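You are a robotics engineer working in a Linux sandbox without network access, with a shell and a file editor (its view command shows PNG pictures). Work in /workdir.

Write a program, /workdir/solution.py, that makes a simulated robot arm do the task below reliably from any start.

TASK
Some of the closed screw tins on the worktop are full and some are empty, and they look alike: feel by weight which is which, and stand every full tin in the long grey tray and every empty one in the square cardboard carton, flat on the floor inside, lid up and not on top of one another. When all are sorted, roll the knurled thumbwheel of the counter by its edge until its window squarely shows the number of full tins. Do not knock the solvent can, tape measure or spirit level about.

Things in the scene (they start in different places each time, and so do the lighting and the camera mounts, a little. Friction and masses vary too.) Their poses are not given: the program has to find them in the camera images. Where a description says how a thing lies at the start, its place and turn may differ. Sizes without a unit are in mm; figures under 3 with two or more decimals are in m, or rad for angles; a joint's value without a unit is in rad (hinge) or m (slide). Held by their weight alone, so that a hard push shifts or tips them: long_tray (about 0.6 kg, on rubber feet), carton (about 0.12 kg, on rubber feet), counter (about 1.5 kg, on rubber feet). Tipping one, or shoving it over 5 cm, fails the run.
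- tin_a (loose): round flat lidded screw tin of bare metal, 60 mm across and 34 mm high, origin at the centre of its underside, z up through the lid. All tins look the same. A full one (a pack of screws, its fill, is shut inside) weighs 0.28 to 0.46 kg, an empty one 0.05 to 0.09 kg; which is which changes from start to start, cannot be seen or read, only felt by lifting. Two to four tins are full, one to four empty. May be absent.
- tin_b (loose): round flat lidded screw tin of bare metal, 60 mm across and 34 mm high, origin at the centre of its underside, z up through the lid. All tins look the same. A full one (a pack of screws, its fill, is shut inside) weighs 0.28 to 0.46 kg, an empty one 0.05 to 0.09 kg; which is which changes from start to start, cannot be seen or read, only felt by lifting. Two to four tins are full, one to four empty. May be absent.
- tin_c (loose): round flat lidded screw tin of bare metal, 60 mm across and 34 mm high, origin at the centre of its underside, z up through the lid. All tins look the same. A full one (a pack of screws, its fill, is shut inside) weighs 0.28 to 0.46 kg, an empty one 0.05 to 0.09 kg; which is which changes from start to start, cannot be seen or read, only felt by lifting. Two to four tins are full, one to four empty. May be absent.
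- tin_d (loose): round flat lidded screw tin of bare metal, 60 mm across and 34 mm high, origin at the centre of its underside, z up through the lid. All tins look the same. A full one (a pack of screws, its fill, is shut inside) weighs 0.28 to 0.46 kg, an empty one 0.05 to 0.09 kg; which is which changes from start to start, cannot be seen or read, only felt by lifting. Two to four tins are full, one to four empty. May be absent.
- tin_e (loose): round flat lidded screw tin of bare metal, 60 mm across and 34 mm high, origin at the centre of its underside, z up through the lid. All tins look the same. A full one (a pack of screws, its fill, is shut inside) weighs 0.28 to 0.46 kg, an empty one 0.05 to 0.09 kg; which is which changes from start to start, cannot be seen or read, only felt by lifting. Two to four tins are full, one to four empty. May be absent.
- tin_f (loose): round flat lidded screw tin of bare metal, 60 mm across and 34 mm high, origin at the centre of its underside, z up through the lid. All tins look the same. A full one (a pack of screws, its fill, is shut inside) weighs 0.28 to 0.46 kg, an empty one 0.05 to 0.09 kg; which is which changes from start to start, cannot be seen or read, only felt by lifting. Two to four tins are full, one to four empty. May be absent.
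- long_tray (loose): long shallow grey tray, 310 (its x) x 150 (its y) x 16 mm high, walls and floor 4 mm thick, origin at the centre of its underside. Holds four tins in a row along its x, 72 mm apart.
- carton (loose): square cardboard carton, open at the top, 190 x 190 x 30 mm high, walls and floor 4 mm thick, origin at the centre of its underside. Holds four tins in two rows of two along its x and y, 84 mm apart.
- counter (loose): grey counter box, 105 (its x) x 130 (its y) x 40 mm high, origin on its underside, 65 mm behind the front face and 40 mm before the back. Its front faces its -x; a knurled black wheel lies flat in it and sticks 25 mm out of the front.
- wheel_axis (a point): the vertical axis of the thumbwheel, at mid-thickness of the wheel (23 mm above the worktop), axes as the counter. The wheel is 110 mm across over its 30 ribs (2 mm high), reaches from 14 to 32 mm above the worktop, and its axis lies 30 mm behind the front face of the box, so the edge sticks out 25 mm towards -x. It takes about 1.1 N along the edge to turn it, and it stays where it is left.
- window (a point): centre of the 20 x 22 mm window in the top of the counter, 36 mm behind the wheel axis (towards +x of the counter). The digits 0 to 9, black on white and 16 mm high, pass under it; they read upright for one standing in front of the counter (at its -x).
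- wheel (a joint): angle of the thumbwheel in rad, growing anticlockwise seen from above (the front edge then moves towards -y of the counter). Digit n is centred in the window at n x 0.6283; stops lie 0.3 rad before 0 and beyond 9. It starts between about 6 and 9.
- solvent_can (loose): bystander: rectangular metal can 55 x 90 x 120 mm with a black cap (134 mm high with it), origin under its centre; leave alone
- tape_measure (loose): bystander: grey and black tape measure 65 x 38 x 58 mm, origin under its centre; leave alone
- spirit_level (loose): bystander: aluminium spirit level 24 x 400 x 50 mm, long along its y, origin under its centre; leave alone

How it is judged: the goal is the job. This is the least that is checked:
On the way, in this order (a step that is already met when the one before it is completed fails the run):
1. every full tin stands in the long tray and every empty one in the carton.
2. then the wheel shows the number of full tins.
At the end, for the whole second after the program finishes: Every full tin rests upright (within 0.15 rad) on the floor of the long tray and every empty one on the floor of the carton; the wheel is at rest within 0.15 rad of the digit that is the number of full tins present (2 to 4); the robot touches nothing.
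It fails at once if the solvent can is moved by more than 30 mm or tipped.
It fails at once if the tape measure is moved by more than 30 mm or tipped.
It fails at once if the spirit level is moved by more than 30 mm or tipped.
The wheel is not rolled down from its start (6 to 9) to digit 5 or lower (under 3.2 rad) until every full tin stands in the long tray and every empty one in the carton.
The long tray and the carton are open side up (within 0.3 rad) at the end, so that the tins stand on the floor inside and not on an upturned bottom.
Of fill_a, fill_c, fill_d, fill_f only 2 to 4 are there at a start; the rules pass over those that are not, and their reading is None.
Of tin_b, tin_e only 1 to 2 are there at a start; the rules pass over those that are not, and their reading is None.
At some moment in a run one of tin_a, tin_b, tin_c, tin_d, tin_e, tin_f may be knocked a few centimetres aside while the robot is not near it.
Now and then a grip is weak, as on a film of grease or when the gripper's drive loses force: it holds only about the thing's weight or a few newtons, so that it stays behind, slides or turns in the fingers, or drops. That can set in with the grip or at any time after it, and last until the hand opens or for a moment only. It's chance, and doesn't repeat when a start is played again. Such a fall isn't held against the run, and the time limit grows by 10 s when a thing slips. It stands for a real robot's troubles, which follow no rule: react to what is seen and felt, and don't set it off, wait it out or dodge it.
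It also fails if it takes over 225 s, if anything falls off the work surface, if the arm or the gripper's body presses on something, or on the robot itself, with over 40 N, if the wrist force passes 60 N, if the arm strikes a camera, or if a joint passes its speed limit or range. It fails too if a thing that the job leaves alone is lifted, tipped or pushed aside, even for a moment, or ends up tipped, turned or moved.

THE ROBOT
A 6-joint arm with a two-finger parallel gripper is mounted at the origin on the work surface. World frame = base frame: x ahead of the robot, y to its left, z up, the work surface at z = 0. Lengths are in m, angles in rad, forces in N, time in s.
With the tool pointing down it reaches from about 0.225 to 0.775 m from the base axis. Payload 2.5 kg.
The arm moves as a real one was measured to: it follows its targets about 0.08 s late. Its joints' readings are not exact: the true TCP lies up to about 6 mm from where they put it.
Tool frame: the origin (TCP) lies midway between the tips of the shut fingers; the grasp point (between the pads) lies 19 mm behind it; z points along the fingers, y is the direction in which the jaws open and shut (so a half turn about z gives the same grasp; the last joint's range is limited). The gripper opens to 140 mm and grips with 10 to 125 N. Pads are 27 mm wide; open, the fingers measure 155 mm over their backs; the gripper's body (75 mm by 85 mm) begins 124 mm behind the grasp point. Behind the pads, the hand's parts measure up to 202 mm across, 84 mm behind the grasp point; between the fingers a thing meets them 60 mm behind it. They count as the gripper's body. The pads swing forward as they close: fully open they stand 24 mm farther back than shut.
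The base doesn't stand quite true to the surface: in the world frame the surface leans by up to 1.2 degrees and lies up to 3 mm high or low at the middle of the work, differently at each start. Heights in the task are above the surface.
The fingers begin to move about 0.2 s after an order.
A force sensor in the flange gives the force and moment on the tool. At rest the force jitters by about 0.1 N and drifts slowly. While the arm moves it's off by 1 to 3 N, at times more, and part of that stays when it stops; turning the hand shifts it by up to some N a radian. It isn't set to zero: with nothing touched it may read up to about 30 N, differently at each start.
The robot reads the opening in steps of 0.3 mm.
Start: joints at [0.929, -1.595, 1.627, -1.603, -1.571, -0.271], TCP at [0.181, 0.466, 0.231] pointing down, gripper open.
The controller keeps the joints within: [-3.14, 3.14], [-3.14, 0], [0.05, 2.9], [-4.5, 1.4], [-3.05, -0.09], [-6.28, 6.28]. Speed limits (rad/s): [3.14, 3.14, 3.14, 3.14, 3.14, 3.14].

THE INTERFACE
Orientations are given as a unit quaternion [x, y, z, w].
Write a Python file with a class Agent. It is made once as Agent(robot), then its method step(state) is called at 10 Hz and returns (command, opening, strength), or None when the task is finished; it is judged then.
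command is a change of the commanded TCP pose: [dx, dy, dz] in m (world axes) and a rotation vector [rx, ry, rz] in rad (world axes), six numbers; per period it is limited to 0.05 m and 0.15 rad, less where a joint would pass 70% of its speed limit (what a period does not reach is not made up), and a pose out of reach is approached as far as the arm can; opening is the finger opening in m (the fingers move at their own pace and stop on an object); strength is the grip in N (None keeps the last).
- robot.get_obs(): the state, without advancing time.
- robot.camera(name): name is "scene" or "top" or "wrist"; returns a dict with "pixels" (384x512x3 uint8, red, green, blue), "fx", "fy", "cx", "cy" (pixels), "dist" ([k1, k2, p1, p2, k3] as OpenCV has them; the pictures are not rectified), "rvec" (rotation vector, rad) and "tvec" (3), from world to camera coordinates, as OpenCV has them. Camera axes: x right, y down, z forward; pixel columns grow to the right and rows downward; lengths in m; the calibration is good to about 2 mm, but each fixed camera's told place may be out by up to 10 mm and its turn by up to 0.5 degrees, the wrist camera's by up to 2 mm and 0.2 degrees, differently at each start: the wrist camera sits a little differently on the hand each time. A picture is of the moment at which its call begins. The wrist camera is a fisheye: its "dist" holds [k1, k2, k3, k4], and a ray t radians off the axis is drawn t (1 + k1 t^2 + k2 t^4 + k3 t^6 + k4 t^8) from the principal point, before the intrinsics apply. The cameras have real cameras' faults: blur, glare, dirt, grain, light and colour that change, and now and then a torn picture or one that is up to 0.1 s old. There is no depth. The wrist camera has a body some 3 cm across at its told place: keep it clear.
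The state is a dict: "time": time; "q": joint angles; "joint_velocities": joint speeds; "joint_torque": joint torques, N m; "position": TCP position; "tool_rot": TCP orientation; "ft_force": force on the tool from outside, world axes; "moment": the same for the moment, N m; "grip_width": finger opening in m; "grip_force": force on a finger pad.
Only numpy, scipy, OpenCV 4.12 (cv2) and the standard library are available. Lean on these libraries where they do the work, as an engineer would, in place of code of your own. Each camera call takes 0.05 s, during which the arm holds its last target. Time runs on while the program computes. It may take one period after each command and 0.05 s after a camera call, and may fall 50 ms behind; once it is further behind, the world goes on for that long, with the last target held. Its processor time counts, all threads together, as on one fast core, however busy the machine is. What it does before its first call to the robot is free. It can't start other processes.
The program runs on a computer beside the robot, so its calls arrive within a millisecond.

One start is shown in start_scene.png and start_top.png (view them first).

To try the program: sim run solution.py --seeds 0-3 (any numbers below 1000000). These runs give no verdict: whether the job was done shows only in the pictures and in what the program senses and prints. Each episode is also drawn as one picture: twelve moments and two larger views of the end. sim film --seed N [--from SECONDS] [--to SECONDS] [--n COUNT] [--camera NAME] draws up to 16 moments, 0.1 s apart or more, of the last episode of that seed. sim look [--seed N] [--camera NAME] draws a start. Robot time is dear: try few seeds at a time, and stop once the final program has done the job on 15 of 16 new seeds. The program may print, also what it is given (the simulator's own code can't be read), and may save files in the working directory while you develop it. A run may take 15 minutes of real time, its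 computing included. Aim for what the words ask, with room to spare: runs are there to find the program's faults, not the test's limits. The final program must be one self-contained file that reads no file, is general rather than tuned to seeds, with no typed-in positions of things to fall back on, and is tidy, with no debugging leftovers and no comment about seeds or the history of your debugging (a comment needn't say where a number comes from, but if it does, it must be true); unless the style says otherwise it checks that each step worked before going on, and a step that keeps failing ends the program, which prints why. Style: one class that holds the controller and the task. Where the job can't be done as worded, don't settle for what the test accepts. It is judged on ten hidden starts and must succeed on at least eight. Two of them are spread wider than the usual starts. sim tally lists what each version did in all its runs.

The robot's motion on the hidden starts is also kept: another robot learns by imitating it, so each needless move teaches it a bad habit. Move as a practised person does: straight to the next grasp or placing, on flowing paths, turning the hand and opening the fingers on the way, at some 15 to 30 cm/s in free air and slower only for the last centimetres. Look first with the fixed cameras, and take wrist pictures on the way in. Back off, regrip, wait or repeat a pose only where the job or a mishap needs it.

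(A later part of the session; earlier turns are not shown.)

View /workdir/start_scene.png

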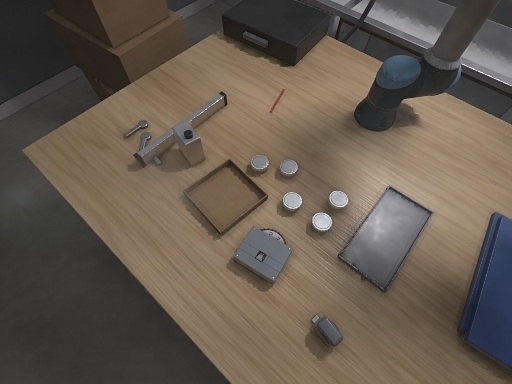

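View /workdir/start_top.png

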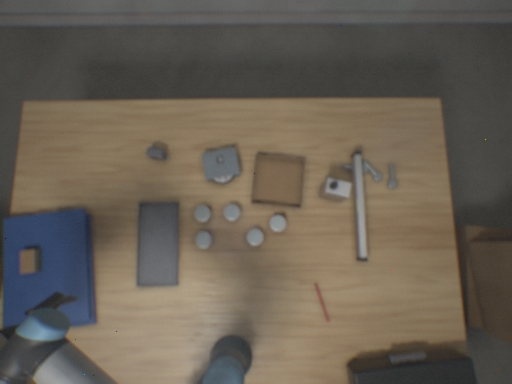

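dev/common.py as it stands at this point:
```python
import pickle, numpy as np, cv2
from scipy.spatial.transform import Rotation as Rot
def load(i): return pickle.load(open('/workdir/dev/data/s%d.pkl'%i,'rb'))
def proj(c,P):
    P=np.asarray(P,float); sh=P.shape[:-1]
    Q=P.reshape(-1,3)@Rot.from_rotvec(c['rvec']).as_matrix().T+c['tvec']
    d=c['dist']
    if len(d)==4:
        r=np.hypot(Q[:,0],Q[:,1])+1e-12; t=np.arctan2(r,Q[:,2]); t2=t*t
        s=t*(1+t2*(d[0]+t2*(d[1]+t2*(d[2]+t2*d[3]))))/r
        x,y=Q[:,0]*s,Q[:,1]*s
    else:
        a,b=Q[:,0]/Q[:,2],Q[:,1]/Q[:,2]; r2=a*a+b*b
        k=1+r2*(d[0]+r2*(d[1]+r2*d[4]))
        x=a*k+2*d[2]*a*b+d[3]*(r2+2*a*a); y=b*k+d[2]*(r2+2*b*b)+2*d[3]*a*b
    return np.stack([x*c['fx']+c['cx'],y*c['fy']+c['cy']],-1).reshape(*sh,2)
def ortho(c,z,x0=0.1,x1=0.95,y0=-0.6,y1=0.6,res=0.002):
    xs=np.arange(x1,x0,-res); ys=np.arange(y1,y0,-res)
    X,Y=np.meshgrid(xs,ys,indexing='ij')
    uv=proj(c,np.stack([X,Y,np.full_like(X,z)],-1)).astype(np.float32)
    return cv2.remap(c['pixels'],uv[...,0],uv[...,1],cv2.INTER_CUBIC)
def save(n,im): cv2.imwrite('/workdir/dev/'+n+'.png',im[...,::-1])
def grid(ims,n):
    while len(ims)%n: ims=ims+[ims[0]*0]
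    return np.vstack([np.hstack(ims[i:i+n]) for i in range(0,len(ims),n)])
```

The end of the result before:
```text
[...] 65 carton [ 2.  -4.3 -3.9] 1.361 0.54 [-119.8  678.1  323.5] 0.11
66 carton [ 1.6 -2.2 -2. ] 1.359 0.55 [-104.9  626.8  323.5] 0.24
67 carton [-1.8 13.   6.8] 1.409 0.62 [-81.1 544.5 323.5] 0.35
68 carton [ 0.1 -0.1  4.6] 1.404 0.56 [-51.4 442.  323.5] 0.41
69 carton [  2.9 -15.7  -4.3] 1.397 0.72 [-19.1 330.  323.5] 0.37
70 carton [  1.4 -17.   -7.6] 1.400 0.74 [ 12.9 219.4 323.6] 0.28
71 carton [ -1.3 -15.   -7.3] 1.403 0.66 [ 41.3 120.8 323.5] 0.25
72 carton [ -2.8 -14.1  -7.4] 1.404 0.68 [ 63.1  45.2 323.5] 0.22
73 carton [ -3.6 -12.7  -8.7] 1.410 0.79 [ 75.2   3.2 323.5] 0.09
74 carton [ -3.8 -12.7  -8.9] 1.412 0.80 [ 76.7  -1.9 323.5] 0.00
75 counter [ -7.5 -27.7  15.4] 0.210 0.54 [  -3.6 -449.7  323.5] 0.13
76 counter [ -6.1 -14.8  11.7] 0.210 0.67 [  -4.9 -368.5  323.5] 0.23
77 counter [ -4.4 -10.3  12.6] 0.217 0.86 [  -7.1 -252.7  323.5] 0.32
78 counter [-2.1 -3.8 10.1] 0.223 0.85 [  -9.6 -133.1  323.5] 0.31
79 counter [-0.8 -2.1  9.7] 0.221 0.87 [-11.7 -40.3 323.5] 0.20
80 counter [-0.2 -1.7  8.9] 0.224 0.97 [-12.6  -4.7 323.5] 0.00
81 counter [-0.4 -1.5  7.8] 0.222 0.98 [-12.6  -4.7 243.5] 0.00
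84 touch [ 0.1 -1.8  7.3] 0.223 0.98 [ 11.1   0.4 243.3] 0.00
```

```bash
cd /workdir/dev; python3 -c "
from common import *
log,pics,o=pickle.load(open('data/ex2.pkl','rb'))
print(o['counter'])
ims=[]
for k,z in ((64,.016),(74,.03),(81,.04),(5,.03)):
  c=pics[k][2];C=-Rot.from_rotvec(c['rvec']).inv().apply(c['tvec'])
  im=ortho(c,z,C[0]-.22,C[0]+.2799,C[1]-.3,C[1]+.2999,.000625)[:800,:960].copy();im[::80]=0;im[:,::80]=0;ims.append(im)
save('a',grid(ims,2))
"
```

View /workdir/dev/a.png

```text
(np.complex128(0.656+0.15600000000000003j), np.float64(0.20943951023931953), np.float32(0.91803956), np.float32(0.6582827))
```

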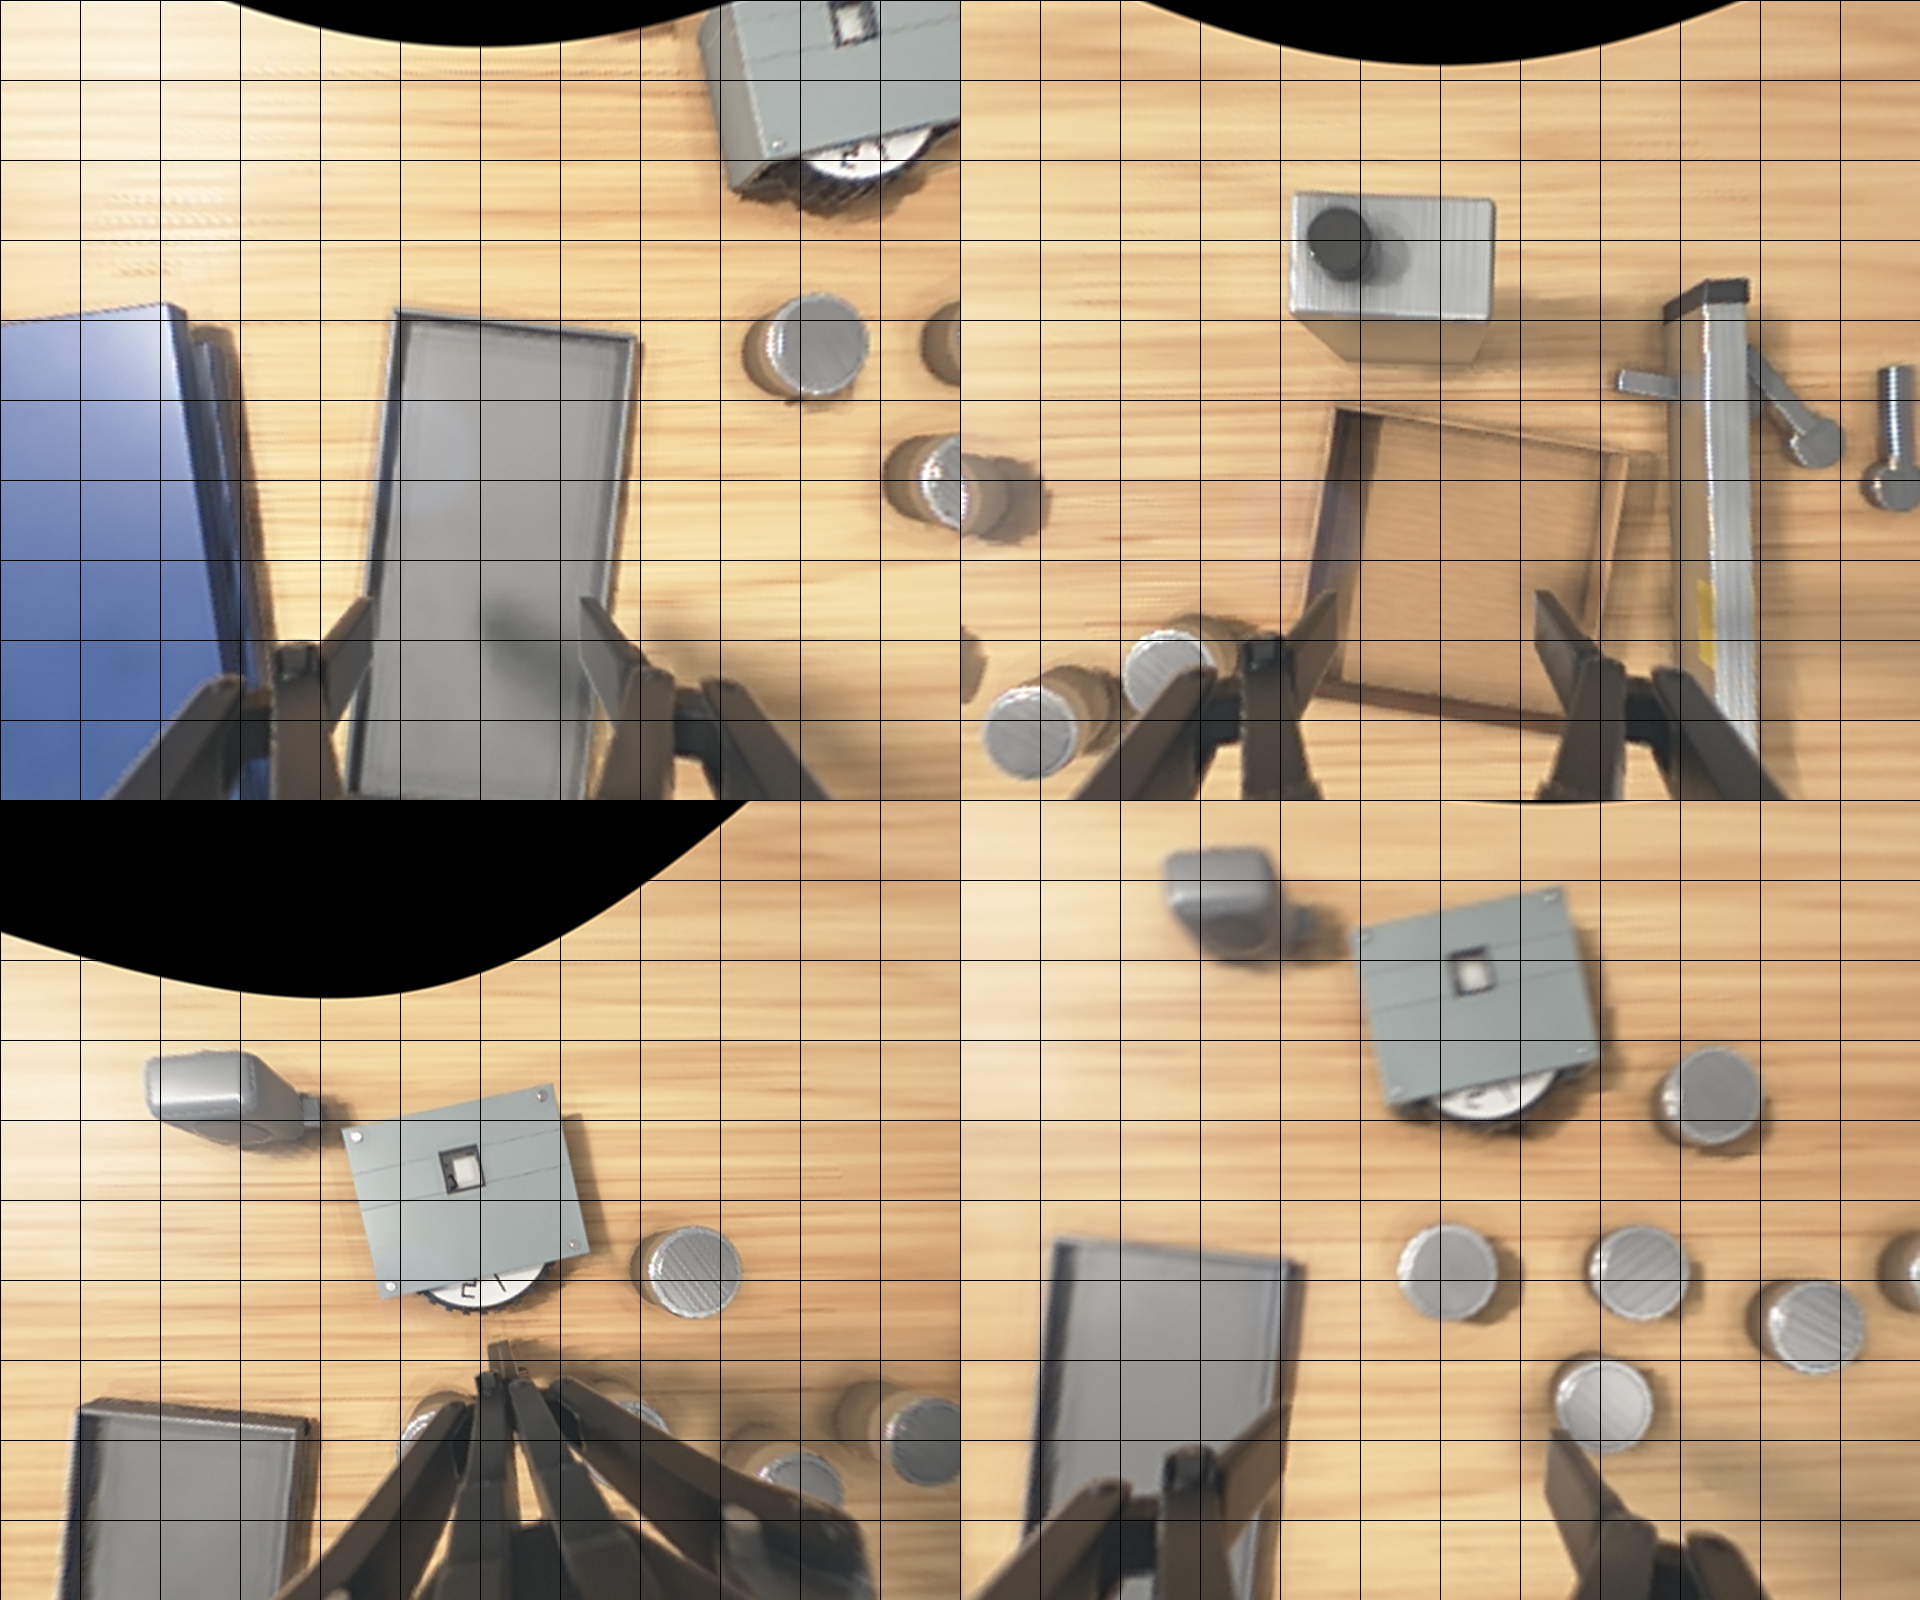

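```bash
cd /workdir; cat > dev/part1.py <<'E'
"""Sort screw tins by weight, then dial the number of full ones on a thumbwheel counter.

Places on the worktop are complex numbers x + iy, and a pose of the hand, which always points
down, is [x, y, z, yaw]. Lengths are in m, angles in rad and forces in N.
"""
from types import SimpleNamespace

import cv2
import numpy as np
from scipy import fft, ndimage, optimize
from scipy.spatial.transform import Rotation

cv2.setNumThreads(1)

TIN_RADIUS, TIN_HEIGHT = 0.030, 0.034
WALL = 0.004
WHEEL_RADIUS, WHEEL_TOP, WHEEL_SETBACK = 0.055, 0.032, 0.030
DIGIT_STEP = np.pi / 5


# ---------------------------------------------------------------------------------- shapes

def circle(radius, count):
    """Points and outward normals of a circle."""
    normals = np.exp(2j * np.pi * np.arange(count) / count)
    return radius * normals, normals


def rectangle(length, width, middle=0.0):
    """Points and outward normals of a rectangle."""
    points, normals = [], []
    for normal, depth, span in ((1, length, width), (1j, width, length),
                                (-1, length, width), (-1j, width, length)):
        along = np.linspace(-0.45, 0.45, round(span / 0.006)) * span
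        points += list(middle + normal * (depth / 2 + 1j * along))
        normals += [normal] * len(along)
    return np.array(points), np.array(normals, complex)


def counter_outline():
    """The counter's box with the wheel sticking out of it, about the wheel's axis."""
    box, box_normals = rectangle(0.105, 0.130, 0.0225)
    rim, rim_normals = circle(WHEEL_RADIUS - 0.002, 56)
    on_box = (box_normals != -1) | (abs(box.imag) > 0.048)
    on_rim = rim.real < -WHEEL_SETBACK
    return np.r_[box[on_box], rim[on_rim]], np.r_[box_normals[on_box], rim_normals[on_rim]]


def shape(outline, height, symmetry=np.pi, grey=True):
    """The outline of a thing's top. `grey` things stand out from the wood by their colour."""
    return SimpleNamespace(points=outline[0], normals=outline[1], height=height,
                           symmetry=symmetry, grey=grey)


TIN = shape(circle(TIN_RADIUS, 48), TIN_HEIGHT)
TIN_IN_TRAY = shape(circle(TIN_RADIUS, 48), TIN_HEIGHT, grey=False)
COUNTER_LID = shape(rectangle(0.105, 0.130, 0.0225), 0.040)
SHAPES = {
    "tray": shape(rectangle(0.310, 0.150), 0.016),
    "counter": shape(counter_outline(), 0.040, 2 * np.pi),
    "carton": shape(np.hstack([rectangle(0.190, 0.190), rectangle(0.182, 0.182)]), 0.030,
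                    np.pi / 2, grey=False),
    "level": shape(rectangle(0.024, 0.400), 0.050),
    "can": shape(rectangle(0.055, 0.090), 0.120),
    "tape": shape(rectangle(0.060, 0.036), 0.058),
}
SLOTS = {"tray": np.array([-0.108, -0.036, 0.036, 0.108], complex),
         "carton": 0.042 * np.array([1 + 1j, 1 - 1j, -1 + 1j, -1 - 1j])}


def half_size(outline):
    """Half the length and half the width of an outline."""
    return complex(abs(outline.points.real).max(), abs(outline.points.imag).max())


def box_distance(local, half):
    """Signed distance of points from a box about the origin."""
    dx, dy = abs(local.real) - np.real(half), abs(local.imag) - np.imag(half)
    return np.hypot(np.maximum(dx, 0), np.maximum(dy, 0)) + np.minimum(np.maximum(dx, dy), 0)


def to_local(thing, places):
    return (places - thing.pos) * np.exp(-1j * thing.yaw)


def to_world(thing, local):
    return thing.pos + local * np.exp(1j * thing.yaw)


def pad_lift(opening):
    """How far the finger tips stand behind the TCP: they swing on 100 mm links."""
    return 0.1 * (1 - np.sqrt(1 - (5 * opening - 0.05) ** 2))


# ---------------------------------------------------------------------------------- vision

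def make_view(picture):
    """A picture as layers (log brightness, log blue over red, usable) with its calibration."""
    rotation = Rotation.from_rotvec(picture["rvec"]).as_matrix()
    colour = cv2.log(cv2.GaussianBlur(picture["pixels"].astype(np.float32), (0, 0), 0.7) + 12)
    red, green, blue = cv2.split(colour)
    usable = cv2.erode(np.float32(blue - red < 0.55), np.ones((5, 5)))
    eye = -rotation.T @ picture["tvec"]
    return SimpleNamespace(
        layers=cv2.merge([(red + green + blue) / 3, blue - red, usable]), rotation=rotation,
        nadir=complex(*eye[:2]), altitude=eye[2], dist=np.asarray(picture["dist"], float),
        lens=cv2.fisheye if len(picture["dist"]) == 4 else cv2,
        matrix=np.array([[picture["fx"], 0, picture["cx"]], [0, picture["fy"], picture["cy"]],
                         [0, 0, 1]]))


def project(view, places, z):
    """Pixel coordinates of places at height z."""
    offset = places - view.nadir
    rays = np.stack(np.broadcast_arrays(offset.real, offset.imag, z - view.altitude), -1)
    pixels, _ = view.lens.projectPoints((rays @ view.rotation.T).reshape(-1, 1, 3), np.zeros(3),
                                        np.zeros(3), view.matrix, view.dist)
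    return pixels.reshape(*places.shape, 2).astype(np.float32)


def sample(view, places, z):
    """The view's layers at a 2-d array of places at height z."""
    return cv2.remap(view.layers, project(view, places, z), None, cv2.INTER_LINEAR)


def make_grid(middle, rows, columns, cell):
    """Places on a square lattice, with x along the rows."""
    x, y = np.ogrid[:rows, :columns]
    return middle + cell * (x - rows // 2 + 1j * (y - columns // 2))


def plan_view(view, grid, z):
    """The view's layers on a lattice at height z."""
    cell, corner = abs(grid[1, 0] - grid[0, 0]), grid[0, 0] - view.nadir
    to_ray = view.rotation @ [[0, cell, corner.real], [cell, 0, corner.imag],
                              [0, 0, z - view.altitude]]
    maps = view.lens.initUndistortRectifyMap(view.matrix, view.dist, np.linalg.inv(to_ray),
                                             np.eye(3), grid.shape[::-1], cv2.CV_32FC1)
    return cv2.remap(view.layers, *maps, cv2.INTER_LINEAR)


def edge_field(plan, grey):
    """Edge directions as complex numbers of size up to one.

    They point from grey to wood, or else are those of any edge with the angle doubled.
    """
    slope = (cv2.Sobel(plan, -1, 0, 1) + 1j * cv2.Sobel(plan, -1, 1, 0)) / 8
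    usable = cv2.erode(plan[..., 2], np.ones((3, 3))) > 0.99
    if grey:
        return -slope[..., 1] / np.hypot(abs(slope[..., 1]), 0.04) * usable
    doubled = slope[..., 0] ** 2 + 4 * slope[..., 1] ** 2
    return doubled / (abs(doubled) + 8 * np.median(abs(doubled)) + 1e-5) * usable


def match_outline(views, grid, outline, z, yaws=(0.0,)):
    """How well the outline agrees with the views' edges, for each yaw and place of a lattice."""
    cell = abs(grid[1, 0] - grid[0, 0])
    spectrum = fft.fft2(sum(edge_field(plan_view(view, grid, z), outline.grey) for view in views))
    scores = []
    for turn in np.exp(1j * np.asarray(yaws)):
        at, normals = outline.points * turn / cell, outline.normals * turn
        kernel = np.zeros(grid.shape, np.complex64)
        np.add.at(kernel, (np.rint(at.real).astype(int), np.rint(at.imag).astype(int)),
                  normals if outline.grey else normals ** 2)
        scores.append(fft.ifft2(spectrum * fft.fft2(kernel).conj()).real)
    return np.array(scores) / (len(outline.points) * len(views))


def peaks(grid, score, least):
    """Places of the local maxima above `least`, best first."""
    found = (score == ndimage.maximum_filter(score, 9)) & (score > least)
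    return grid[found][np.argsort(-score[found])]


def fit_outline(view, outline, pos, yaw, z, reach, rescale=True):
    """Fit an outline to the edges within `reach` of a guess; its apparent size gives its height.

    `quality` is the share of the visible outline that lies on an edge.
    """
    step = 0.0007
    offsets = np.arange(-reach - 0.006, reach + 0.006, step)
    points, normals = outline.points * np.exp(1j * yaw), outline.normals * np.exp(1j * yaw)
    profiles = sample(view, pos + points[:, None] + normals[:, None] * offsets, z)
    usable = ndimage.minimum_filter1d(profiles[..., 2], 7, axis=1) > 0.99
    slope = ndimage.gaussian_filter1d(profiles, 1.2, axis=1, order=1) * usable[..., None]
    edges = -slope[..., 1] if outline.grey else np.hypot(slope[..., 0], 2 * slope[..., 1])
    edges = np.tanh(edges / (np.percentile(edges.max(1), 70) + 1e-4))

    size = abs(points).mean()
    lever = points * normals.conj() / size
    effect = np.c_[normals.real, normals.imag, -lever.imag, lever.real * rescale]
    rows = np.arange(len(points))

    def along(values, changes):
        columns = (changes @ effect.T - offsets[0]) / step
        return ndimage.map_coordinates(values, np.broadcast_arrays(rows, columns), order=1)

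    shifts = np.arange(-reach, reach + step, 0.002)
    turns = np.linspace(-0.006, 0.006, 7) if abs(lever.imag).max() > 0.01 else [0.0]
    starts = np.stack(np.meshgrid(shifts, shifts, turns, [0.0]), -1).reshape(-1, 4)
    start = starts[along(edges, starts).mean(1).argmax()]
    change = optimize.minimize(
        lambda x: 100 * (x[2:] @ x[2:]) - along(edges, x).mean(), start, method="Nelder-Mead",
        options={"initial_simplex": start + 0.0015 * np.eye(5, 4), "xatol": 1e-4, "fatol": 0.01}).x
    scale = 1 + rescale * change[3] / size
    seen = along(np.float32(usable), change) > 0.5
    return SimpleNamespace(
        pos=view.nadir + (pos + complex(*change[:2]) - view.nadir) / scale,
        z=view.altitude + (z - view.altitude) / scale, yaw=yaw + change[2] / size,
        seen=seen.mean(), quality=(along(edges, change) > 0.4).sum() / max(seen.sum(), 1))


def mask_hand(view, pose, opening):
    """Mark the pixels of a wrist view that the gripper covers as unusable."""
    gap, lift = opening / 2, pad_lift(opening)
    parts = ([(0.015, gap - 0.001, gap + 0.009, lift), (0.015, gap - 0.001, gap + 0.012, lift + 0.06)],
             [(0.016, gap, gap + 0.038, lift + 0.062), (0.022, 0.005, 0.072, 0.125)],
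             [(0.040, 0.0, 0.064, 0.140), (0.050, 0.0, 0.064, 0.215)])
    covered = np.zeros(view.layers.shape[:2], np.uint8)
    for sections in parts:
        for side in (-1j, 1j):
            local, z = np.array([(x + side * y, up) for depth, near, far, up in sections
                                 for x in (-depth, depth) for y in (near, far)]).T
            corners = project(view, complex(*pose[:2]) + local * np.exp(1j * pose[3]), pose[2] + z.real)
            cv2.fillConvexPoly(covered, cv2.convexHull(np.int32(corners)), 1)
    view.layers[cv2.dilate(covered, np.ones((3, 3))) > 0, 2] = 0
E
cat > dev/t1.py <<'E'
from common import *
import time
exec(open('/workdir/dev/part1.py').read())
G=make_grid(.53,160,288,.005)
def survey(d):
    views=[make_view(d[n]) for n in ('top','scene')]
    a,b=[np.float32(np.maximum(match_outline([v],G,TIN,TIN_HEIGHT)[0],0)**3) for v in views]
    m=9;r=cv2.matchTemplate(a,b[m:-m,m:-m],cv2.TM_CCORR)
    s=make_grid(0,*r.shape,.005).flat[r.argmax()]
    views[0].nadir-=s/2;views[1].nadir+=s/2
    S=match_outline(views,G,TIN,TIN_HEIGHT)[0]
    out=[]
    for p in peaks(G,S,.55):
        f=[fit_outline(v,TIN,p,0,TIN_HEIGHT,.006,False) for v in views]
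        out.append('%.2f(%.2f %.2f)'%(S[G==p][0],f[0].quality,f[1].quality))
    return out
for i in range(24):
    d=load(i)[-1];t=time.process_time();o=survey(d);print(i,'%.2f'%(time.process_time()-t),*o)
log,pics,o=pickle.load(open('data/ex2.pkl','rb'))
ims=[]
for k in (5,14,74,84):
    tag,st,c=pics[k];v=make_view(c);R=Rot.from_quat(st['tool_rot']).as_matrix()
    mask_hand(v,np.r_[st['position'],np.arctan2(R[1,0],R[0,0])],st['grip_width'])
    im=c['pixels'].copy();im[v.layers[...,2]==0,0]=160;ims.append(im)
save('a',cv2.resize(grid(ims,2),None,fx=1.5,fy=1.5))
E
cd dev; python3 t1.py
```

View /workdir/dev/a.png

```text
0 0.21 0.94(1.00 1.00) 0.93(1.00 1.00) 0.93(1.00 1.00) 0.92(1.00 1.00) 0.90(1.00 1.00) 0.75(0.81 0.52)
1 0.14 0.95(1.00 1.00) 0.94(1.00 1.00) 0.94(1.00 1.00) 0.93(1.00 1.00) 0.93(1.00 1.00) 0.79(0.85 0.65) 0.62(0.65 0.44)
2 0.14 0.96(1.00 1.00) 0.95(1.00 1.00) 0.95(1.00 1.00) 0.94(1.00 1.00) 0.94(1.00 1.00) 0.93(1.00 1.00) 0.64(0.83 0.71)
3 0.14 0.95(1.00 1.00) 0.94(1.00 1.00) 0.94(1.00 1.00) 0.94(1.00 0.75) 0.93(1.00 1.00) 0.90(1.00 0.94) 0.61(0.73 0.56)
4 0.12 0.94(1.00 1.00) 0.93(1.00 1.00) 0.93(1.00 1.00) 0.93(1.00 1.00) 0.92(1.00 1.00) 0.80(0.96 0.69)
5 0.18 0.94(1.00 1.00) 0.93(1.00 1.00) 0.93(1.00 1.00) 0.92(1.00 1.00) 0.92(1.00 1.00) 0.91(0.67 1.00) 0.68(0.77 0.67)
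6 0.13 0.94(1.00 1.00) 0.93(1.00 1.00) 0.93(1.00 1.00) 0.93(1.00 1.00) 0.92(1.00 1.00) 0.77(0.88 0.73)
7 0.13 0.95(1.00 1.00) 0.95(1.00 1.00) 0.94(1.00 1.00) 0.94(1.00 1.00) 0.93(1.00 1.00) 0.80(0.90 0.67)
8 0.18 0.95(1.00 1.00) 0.95(1.00 1.00) 0.94(1.00 1.00) 0.93(1.00 1.00) 0.89(1.00 1.00) 0.88(1.00 1.00) 0.69(0.69 0.69) 0.60(0.60 0.46)
9 0.13 0.94(1.00 1.00) 0.93(1.00 1.00) 0.93(1.00 1.00) 0.92(1.00 1.00) 0.91(1.00 1.00) 0.88(0.92 1.00) 0.59(0.60 0.54)
10 0.17 0.96(1.00 1.00) 0.95(1.00 1.00) 0.95(1.00 1.00) 0.95(1.00 1.00) 0.95(1.00 1.00) 0.95(1.00 1.00) 0.74(0.85 0.48)
11 0.16 0.94(1.00 1.00) 0.94(1.00 1.00) 0.92(1.00 1.00) 0.91(1.00 1.00) 0.90(1.00 1.00) 0.70(0.67 0.65)
12 0.14 0.94(1.00 1.00) 0.93(1.00 1.00) 0.92(1.00 1.00) 0.92(1.00 1.00) 0.91(1.00 1.00) 0.90(1.00 1.00) 0.72(0.71 0.58) 0.59(0.71 0.58)
13 0.14 0.93(1.00 1.00) 0.92(1.00 1.00) 0.91(0.98 1.00) 0.91(1.00 1.00) 0.90(1.00 1.00) 0.89(1.00 1.00) 0.68(0.92 0.71)
14 0.14 0.94(1.00 1.00) 0.94(1.00 1.00) 0.93(1.00 1.00) 0.93(1.00 1.00) 0.93(1.00 1.00) 0.71(0.73 0.52)
15 0.13 0.94(1.00 1.00) 0.94(1.00 1.00) 0.93(1.00 1.00) 0.93(1.00 1.00) 0.92(1.00 1.00) 0.92(1.00 1.00)
16 0.13 0.92(1.00 1.00) 0.92(1.00 1.00) 0.92(1.00 1.00) 0.90(1.00 1.00) 0.90(1.00 1.00) 0.90(1.00 1.00) 0.74(0.77 0.58)
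17 0.11 0.95(1.00 1.00) 0.94(1.00 1.00) 0.94(1.00 1.00) 0.94(1.00 1.00) 0.93(1.00 1.00) 0.74(0.75 0.65)
18 0.13 0.94(1.00 1.00) 0.94(1.00 1.00) 0.93(1.00 1.00) 0.91(1.00 1.00) 0.89(1.00 1.00) 0.69(0.81 0.58) 0.56(0.60 0.60)
19 0.09 0.95(1.00 1.00) 0.94(1.00 1.00) 0.94(1.00 1.00) 0.93(1.00 1.00) 0.93(1.00 1.00) 0.67(0.60 0.65)
20 0.12 0.96(1.00 1.00) 0.93(1.00 1.00) 0.93(1.00 1.00) 0.92(1.00 1.00) 0.90(1.00 1.00) 0.74(0.77 0.62) 0.62(0.67 0.67)
21 0.14 0.92(1.00 1.00) 0.92(1.00 1.00) 0.91(1.00 1.00) 0.90(1.00 1.00) 0.90(1.00 0.83) 0.63(0.81 0.73)
22 0.14 0.94(1.00 1.00) 0.94(1.00 1.00) 0.94(1.00 1.00) 0.92(1.00 1.00) 0.91(1.00 1.00) 0.84(0.75 1.00) 0.58(0.62 0.54)
23 0.11 0.95(1.00 1.00) 0.95(1.00 1.00) 0.95(1.00 1.00) 0.94(1.00 1.00) 0.94(1.00 1.00) 0.57(0.62 0.60) 0.56(0.50 0.50)
```

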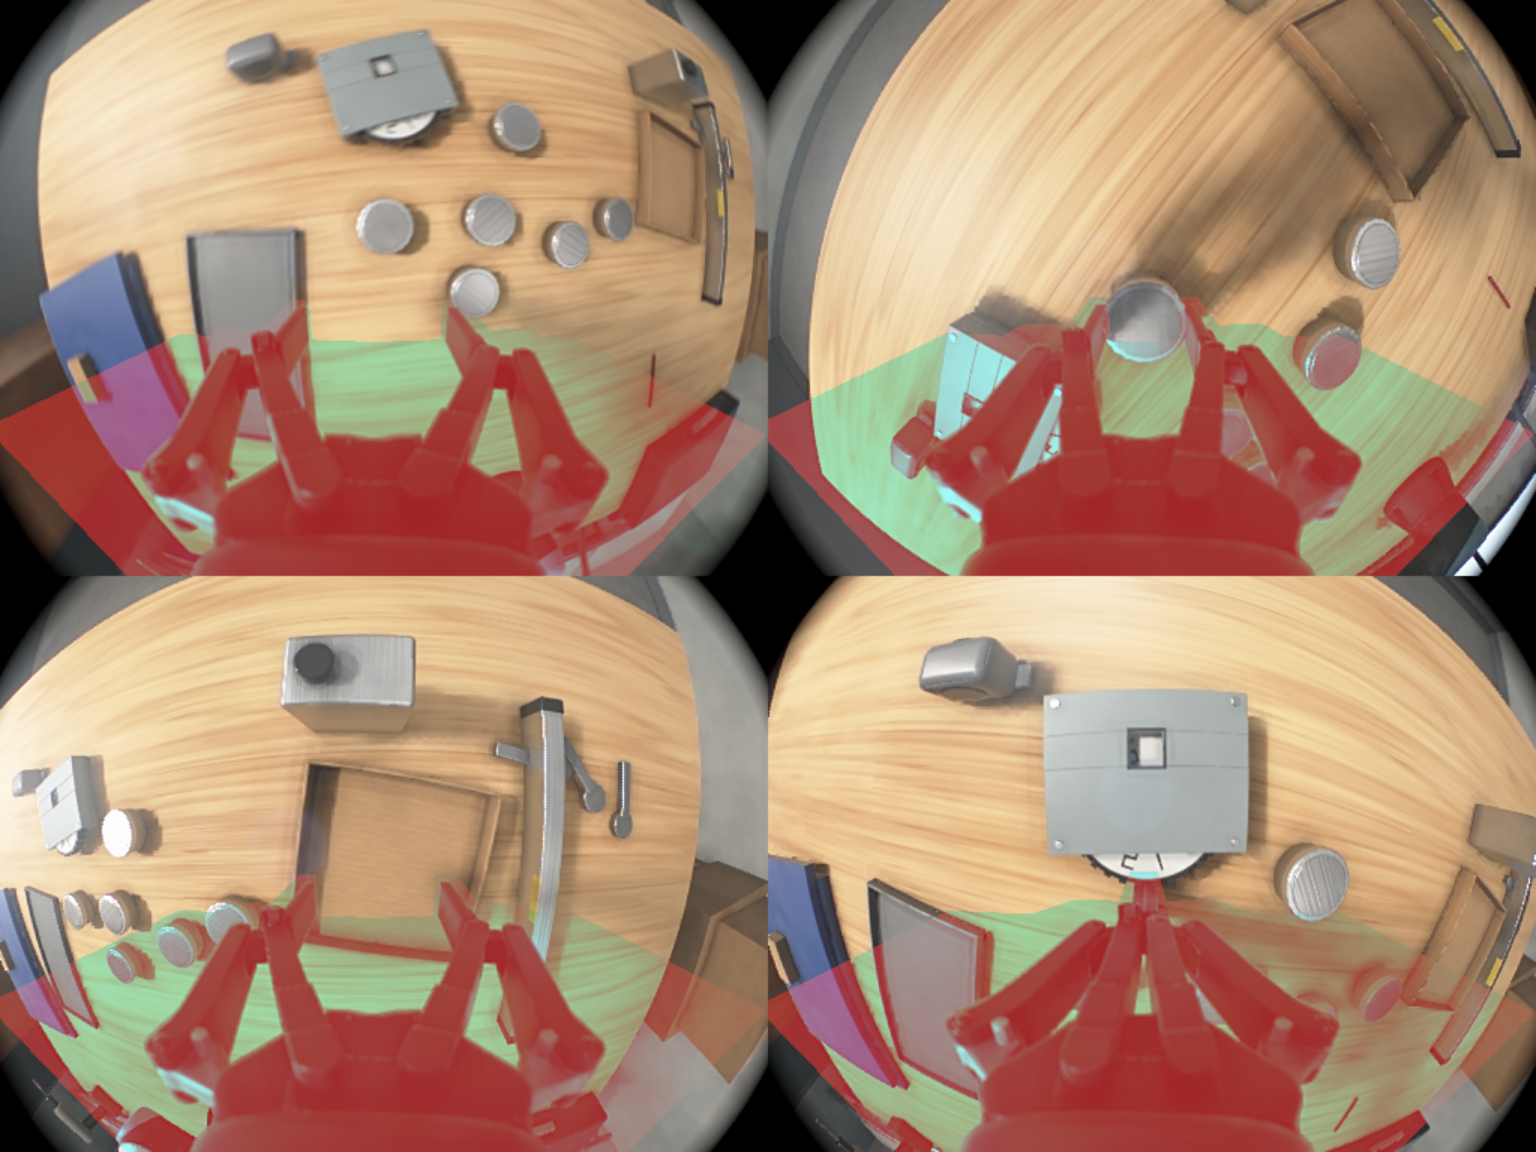

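```bash
cd /workdir/dev; python3 - <<'E'
s=open('part1.py').read()
s=s.replace("[(0.016, gap, gap + 0.038, lift + 0.062), (0.022, 0.005, 0.072, 0.125)],","[(0.016, gap, gap + 0.036, lift + 0.066), (0.020, 0.005, 0.070, 0.150)],")
s=s.replace("[(0.040, 0.0, 0.064, 0.140), (0.050, 0.0, 0.064, 0.215)])","[(0.034, 0.0, 0.050, 0.148), (0.034, 0.0, 0.050, 0.175)])")
open('part1.py','w').write(s)
s=open('t1.py').read()
s=s.replace("    out=[]\n","    out=[];T=ndimage.maximum_filter(match_outline(views,G,SHAPES['tape'],.058,np.arange(12)*np.pi/12).max(0),7)\n")
s=s.replace("'%.2f(%.2f %.2f)'%(S[G==p][0],f[0].quality,f[1].quality)","'%.2f(%.2f)'%(S[G==p][0],T[G==p][0])")
open('t1.py','w').write(s)
E
python3 t1.py
```

View /workdir/dev/a.png

```text
0 0.20 0.94(0.67) 0.93(0.68) 0.93(0.61) 0.92(0.60) 0.90(0.62) 0.75(0.81)
1 0.15 0.95(0.71) 0.94(0.69) 0.94(0.68) 0.93(0.70) 0.93(0.67) 0.79(0.84) 0.62(0.52)
2 0.19 0.96(0.71) 0.95(0.63) 0.95(0.68) 0.94(0.71) 0.94(0.65) 0.93(0.64) 0.64(0.85)
3 0.14 0.95(0.70) 0.94(0.73) 0.94(0.68) 0.94(0.67) 0.93(0.66) 0.90(0.60) 0.61(0.85)
4 0.13 0.94(0.69) 0.93(0.65) 0.93(0.63) 0.93(0.67) 0.92(0.64) 0.80(0.76)
5 0.17 0.94(0.69) 0.93(0.66) 0.93(0.60) 0.92(0.65) 0.92(0.60) 0.91(0.67) 0.68(0.82)
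6 0.14 0.94(0.64) 0.93(0.67) 0.93(0.65) 0.93(0.68) 0.92(0.65) 0.77(0.79)
7 0.16 0.95(0.67) 0.95(0.68) 0.94(0.66) 0.94(0.66) 0.93(0.64) 0.80(0.85)
8 0.17 0.95(0.71) 0.95(0.67) 0.94(0.68) 0.93(0.66) 0.89(0.64) 0.88(0.59) 0.69(0.79) 0.60(0.54)
9 0.15 0.94(0.65) 0.93(0.64) 0.93(0.62) 0.92(0.59) 0.91(0.59) 0.88(0.55) 0.59(0.76)
10 0.17 0.96(0.70) 0.95(0.67) 0.95(0.68) 0.95(0.70) 0.95(0.70) 0.95(0.68) 0.74(0.82)
11 0.16 0.94(0.68) 0.94(0.67) 0.92(0.66) 0.91(0.64) 0.90(0.64) 0.70(0.80)
12 0.18 0.94(0.64) 0.93(0.63) 0.92(0.65) 0.92(0.65) 0.91(0.64) 0.90(0.59) 0.72(0.82) 0.59(0.56)
13 0.18 0.93(0.69) 0.92(0.67) 0.91(0.67) 0.91(0.65) 0.90(0.68) 0.89(0.66) 0.68(0.85)
14 0.14 0.94(0.69) 0.94(0.66) 0.93(0.68) 0.93(0.64) 0.93(0.64) 0.71(0.85)
15 0.13 0.94(0.68) 0.94(0.68) 0.93(0.66) 0.93(0.66) 0.92(0.64) 0.92(0.63)
16 0.16 0.92(0.69) 0.92(0.69) 0.92(0.68) 0.90(0.66) 0.90(0.64) 0.90(0.65) 0.74(0.80)
17 0.14 0.95(0.67) 0.94(0.67) 0.94(0.69) 0.94(0.66) 0.93(0.63) 0.74(0.83)
18 0.17 0.94(0.71) 0.94(0.71) 0.93(0.70) 0.91(0.65) 0.89(0.61) 0.69(0.82) 0.56(0.52)
19 0.19 0.95(0.67) 0.94(0.66) 0.94(0.67) 0.93(0.65) 0.93(0.64) 0.67(0.82)
20 0.18 0.96(0.72) 0.93(0.68) 0.93(0.71) 0.92(0.69) 0.90(0.71) 0.74(0.82) 0.62(0.54)
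21 0.18 0.92(0.70) 0.92(0.70) 0.91(0.71) 0.90(0.70) 0.90(0.67) 0.63(0.76)
22 0.17 0.94(0.66) 0.94(0.66) 0.94(0.65) 0.92(0.64) 0.91(0.63) 0.84(0.62) 0.58(0.79)
23 0.15 0.95(0.68) 0.95(0.68) 0.95(0.68) 0.94(0.67) 0.94(0.66) 0.57(0.52) 0.56(0.47)
```

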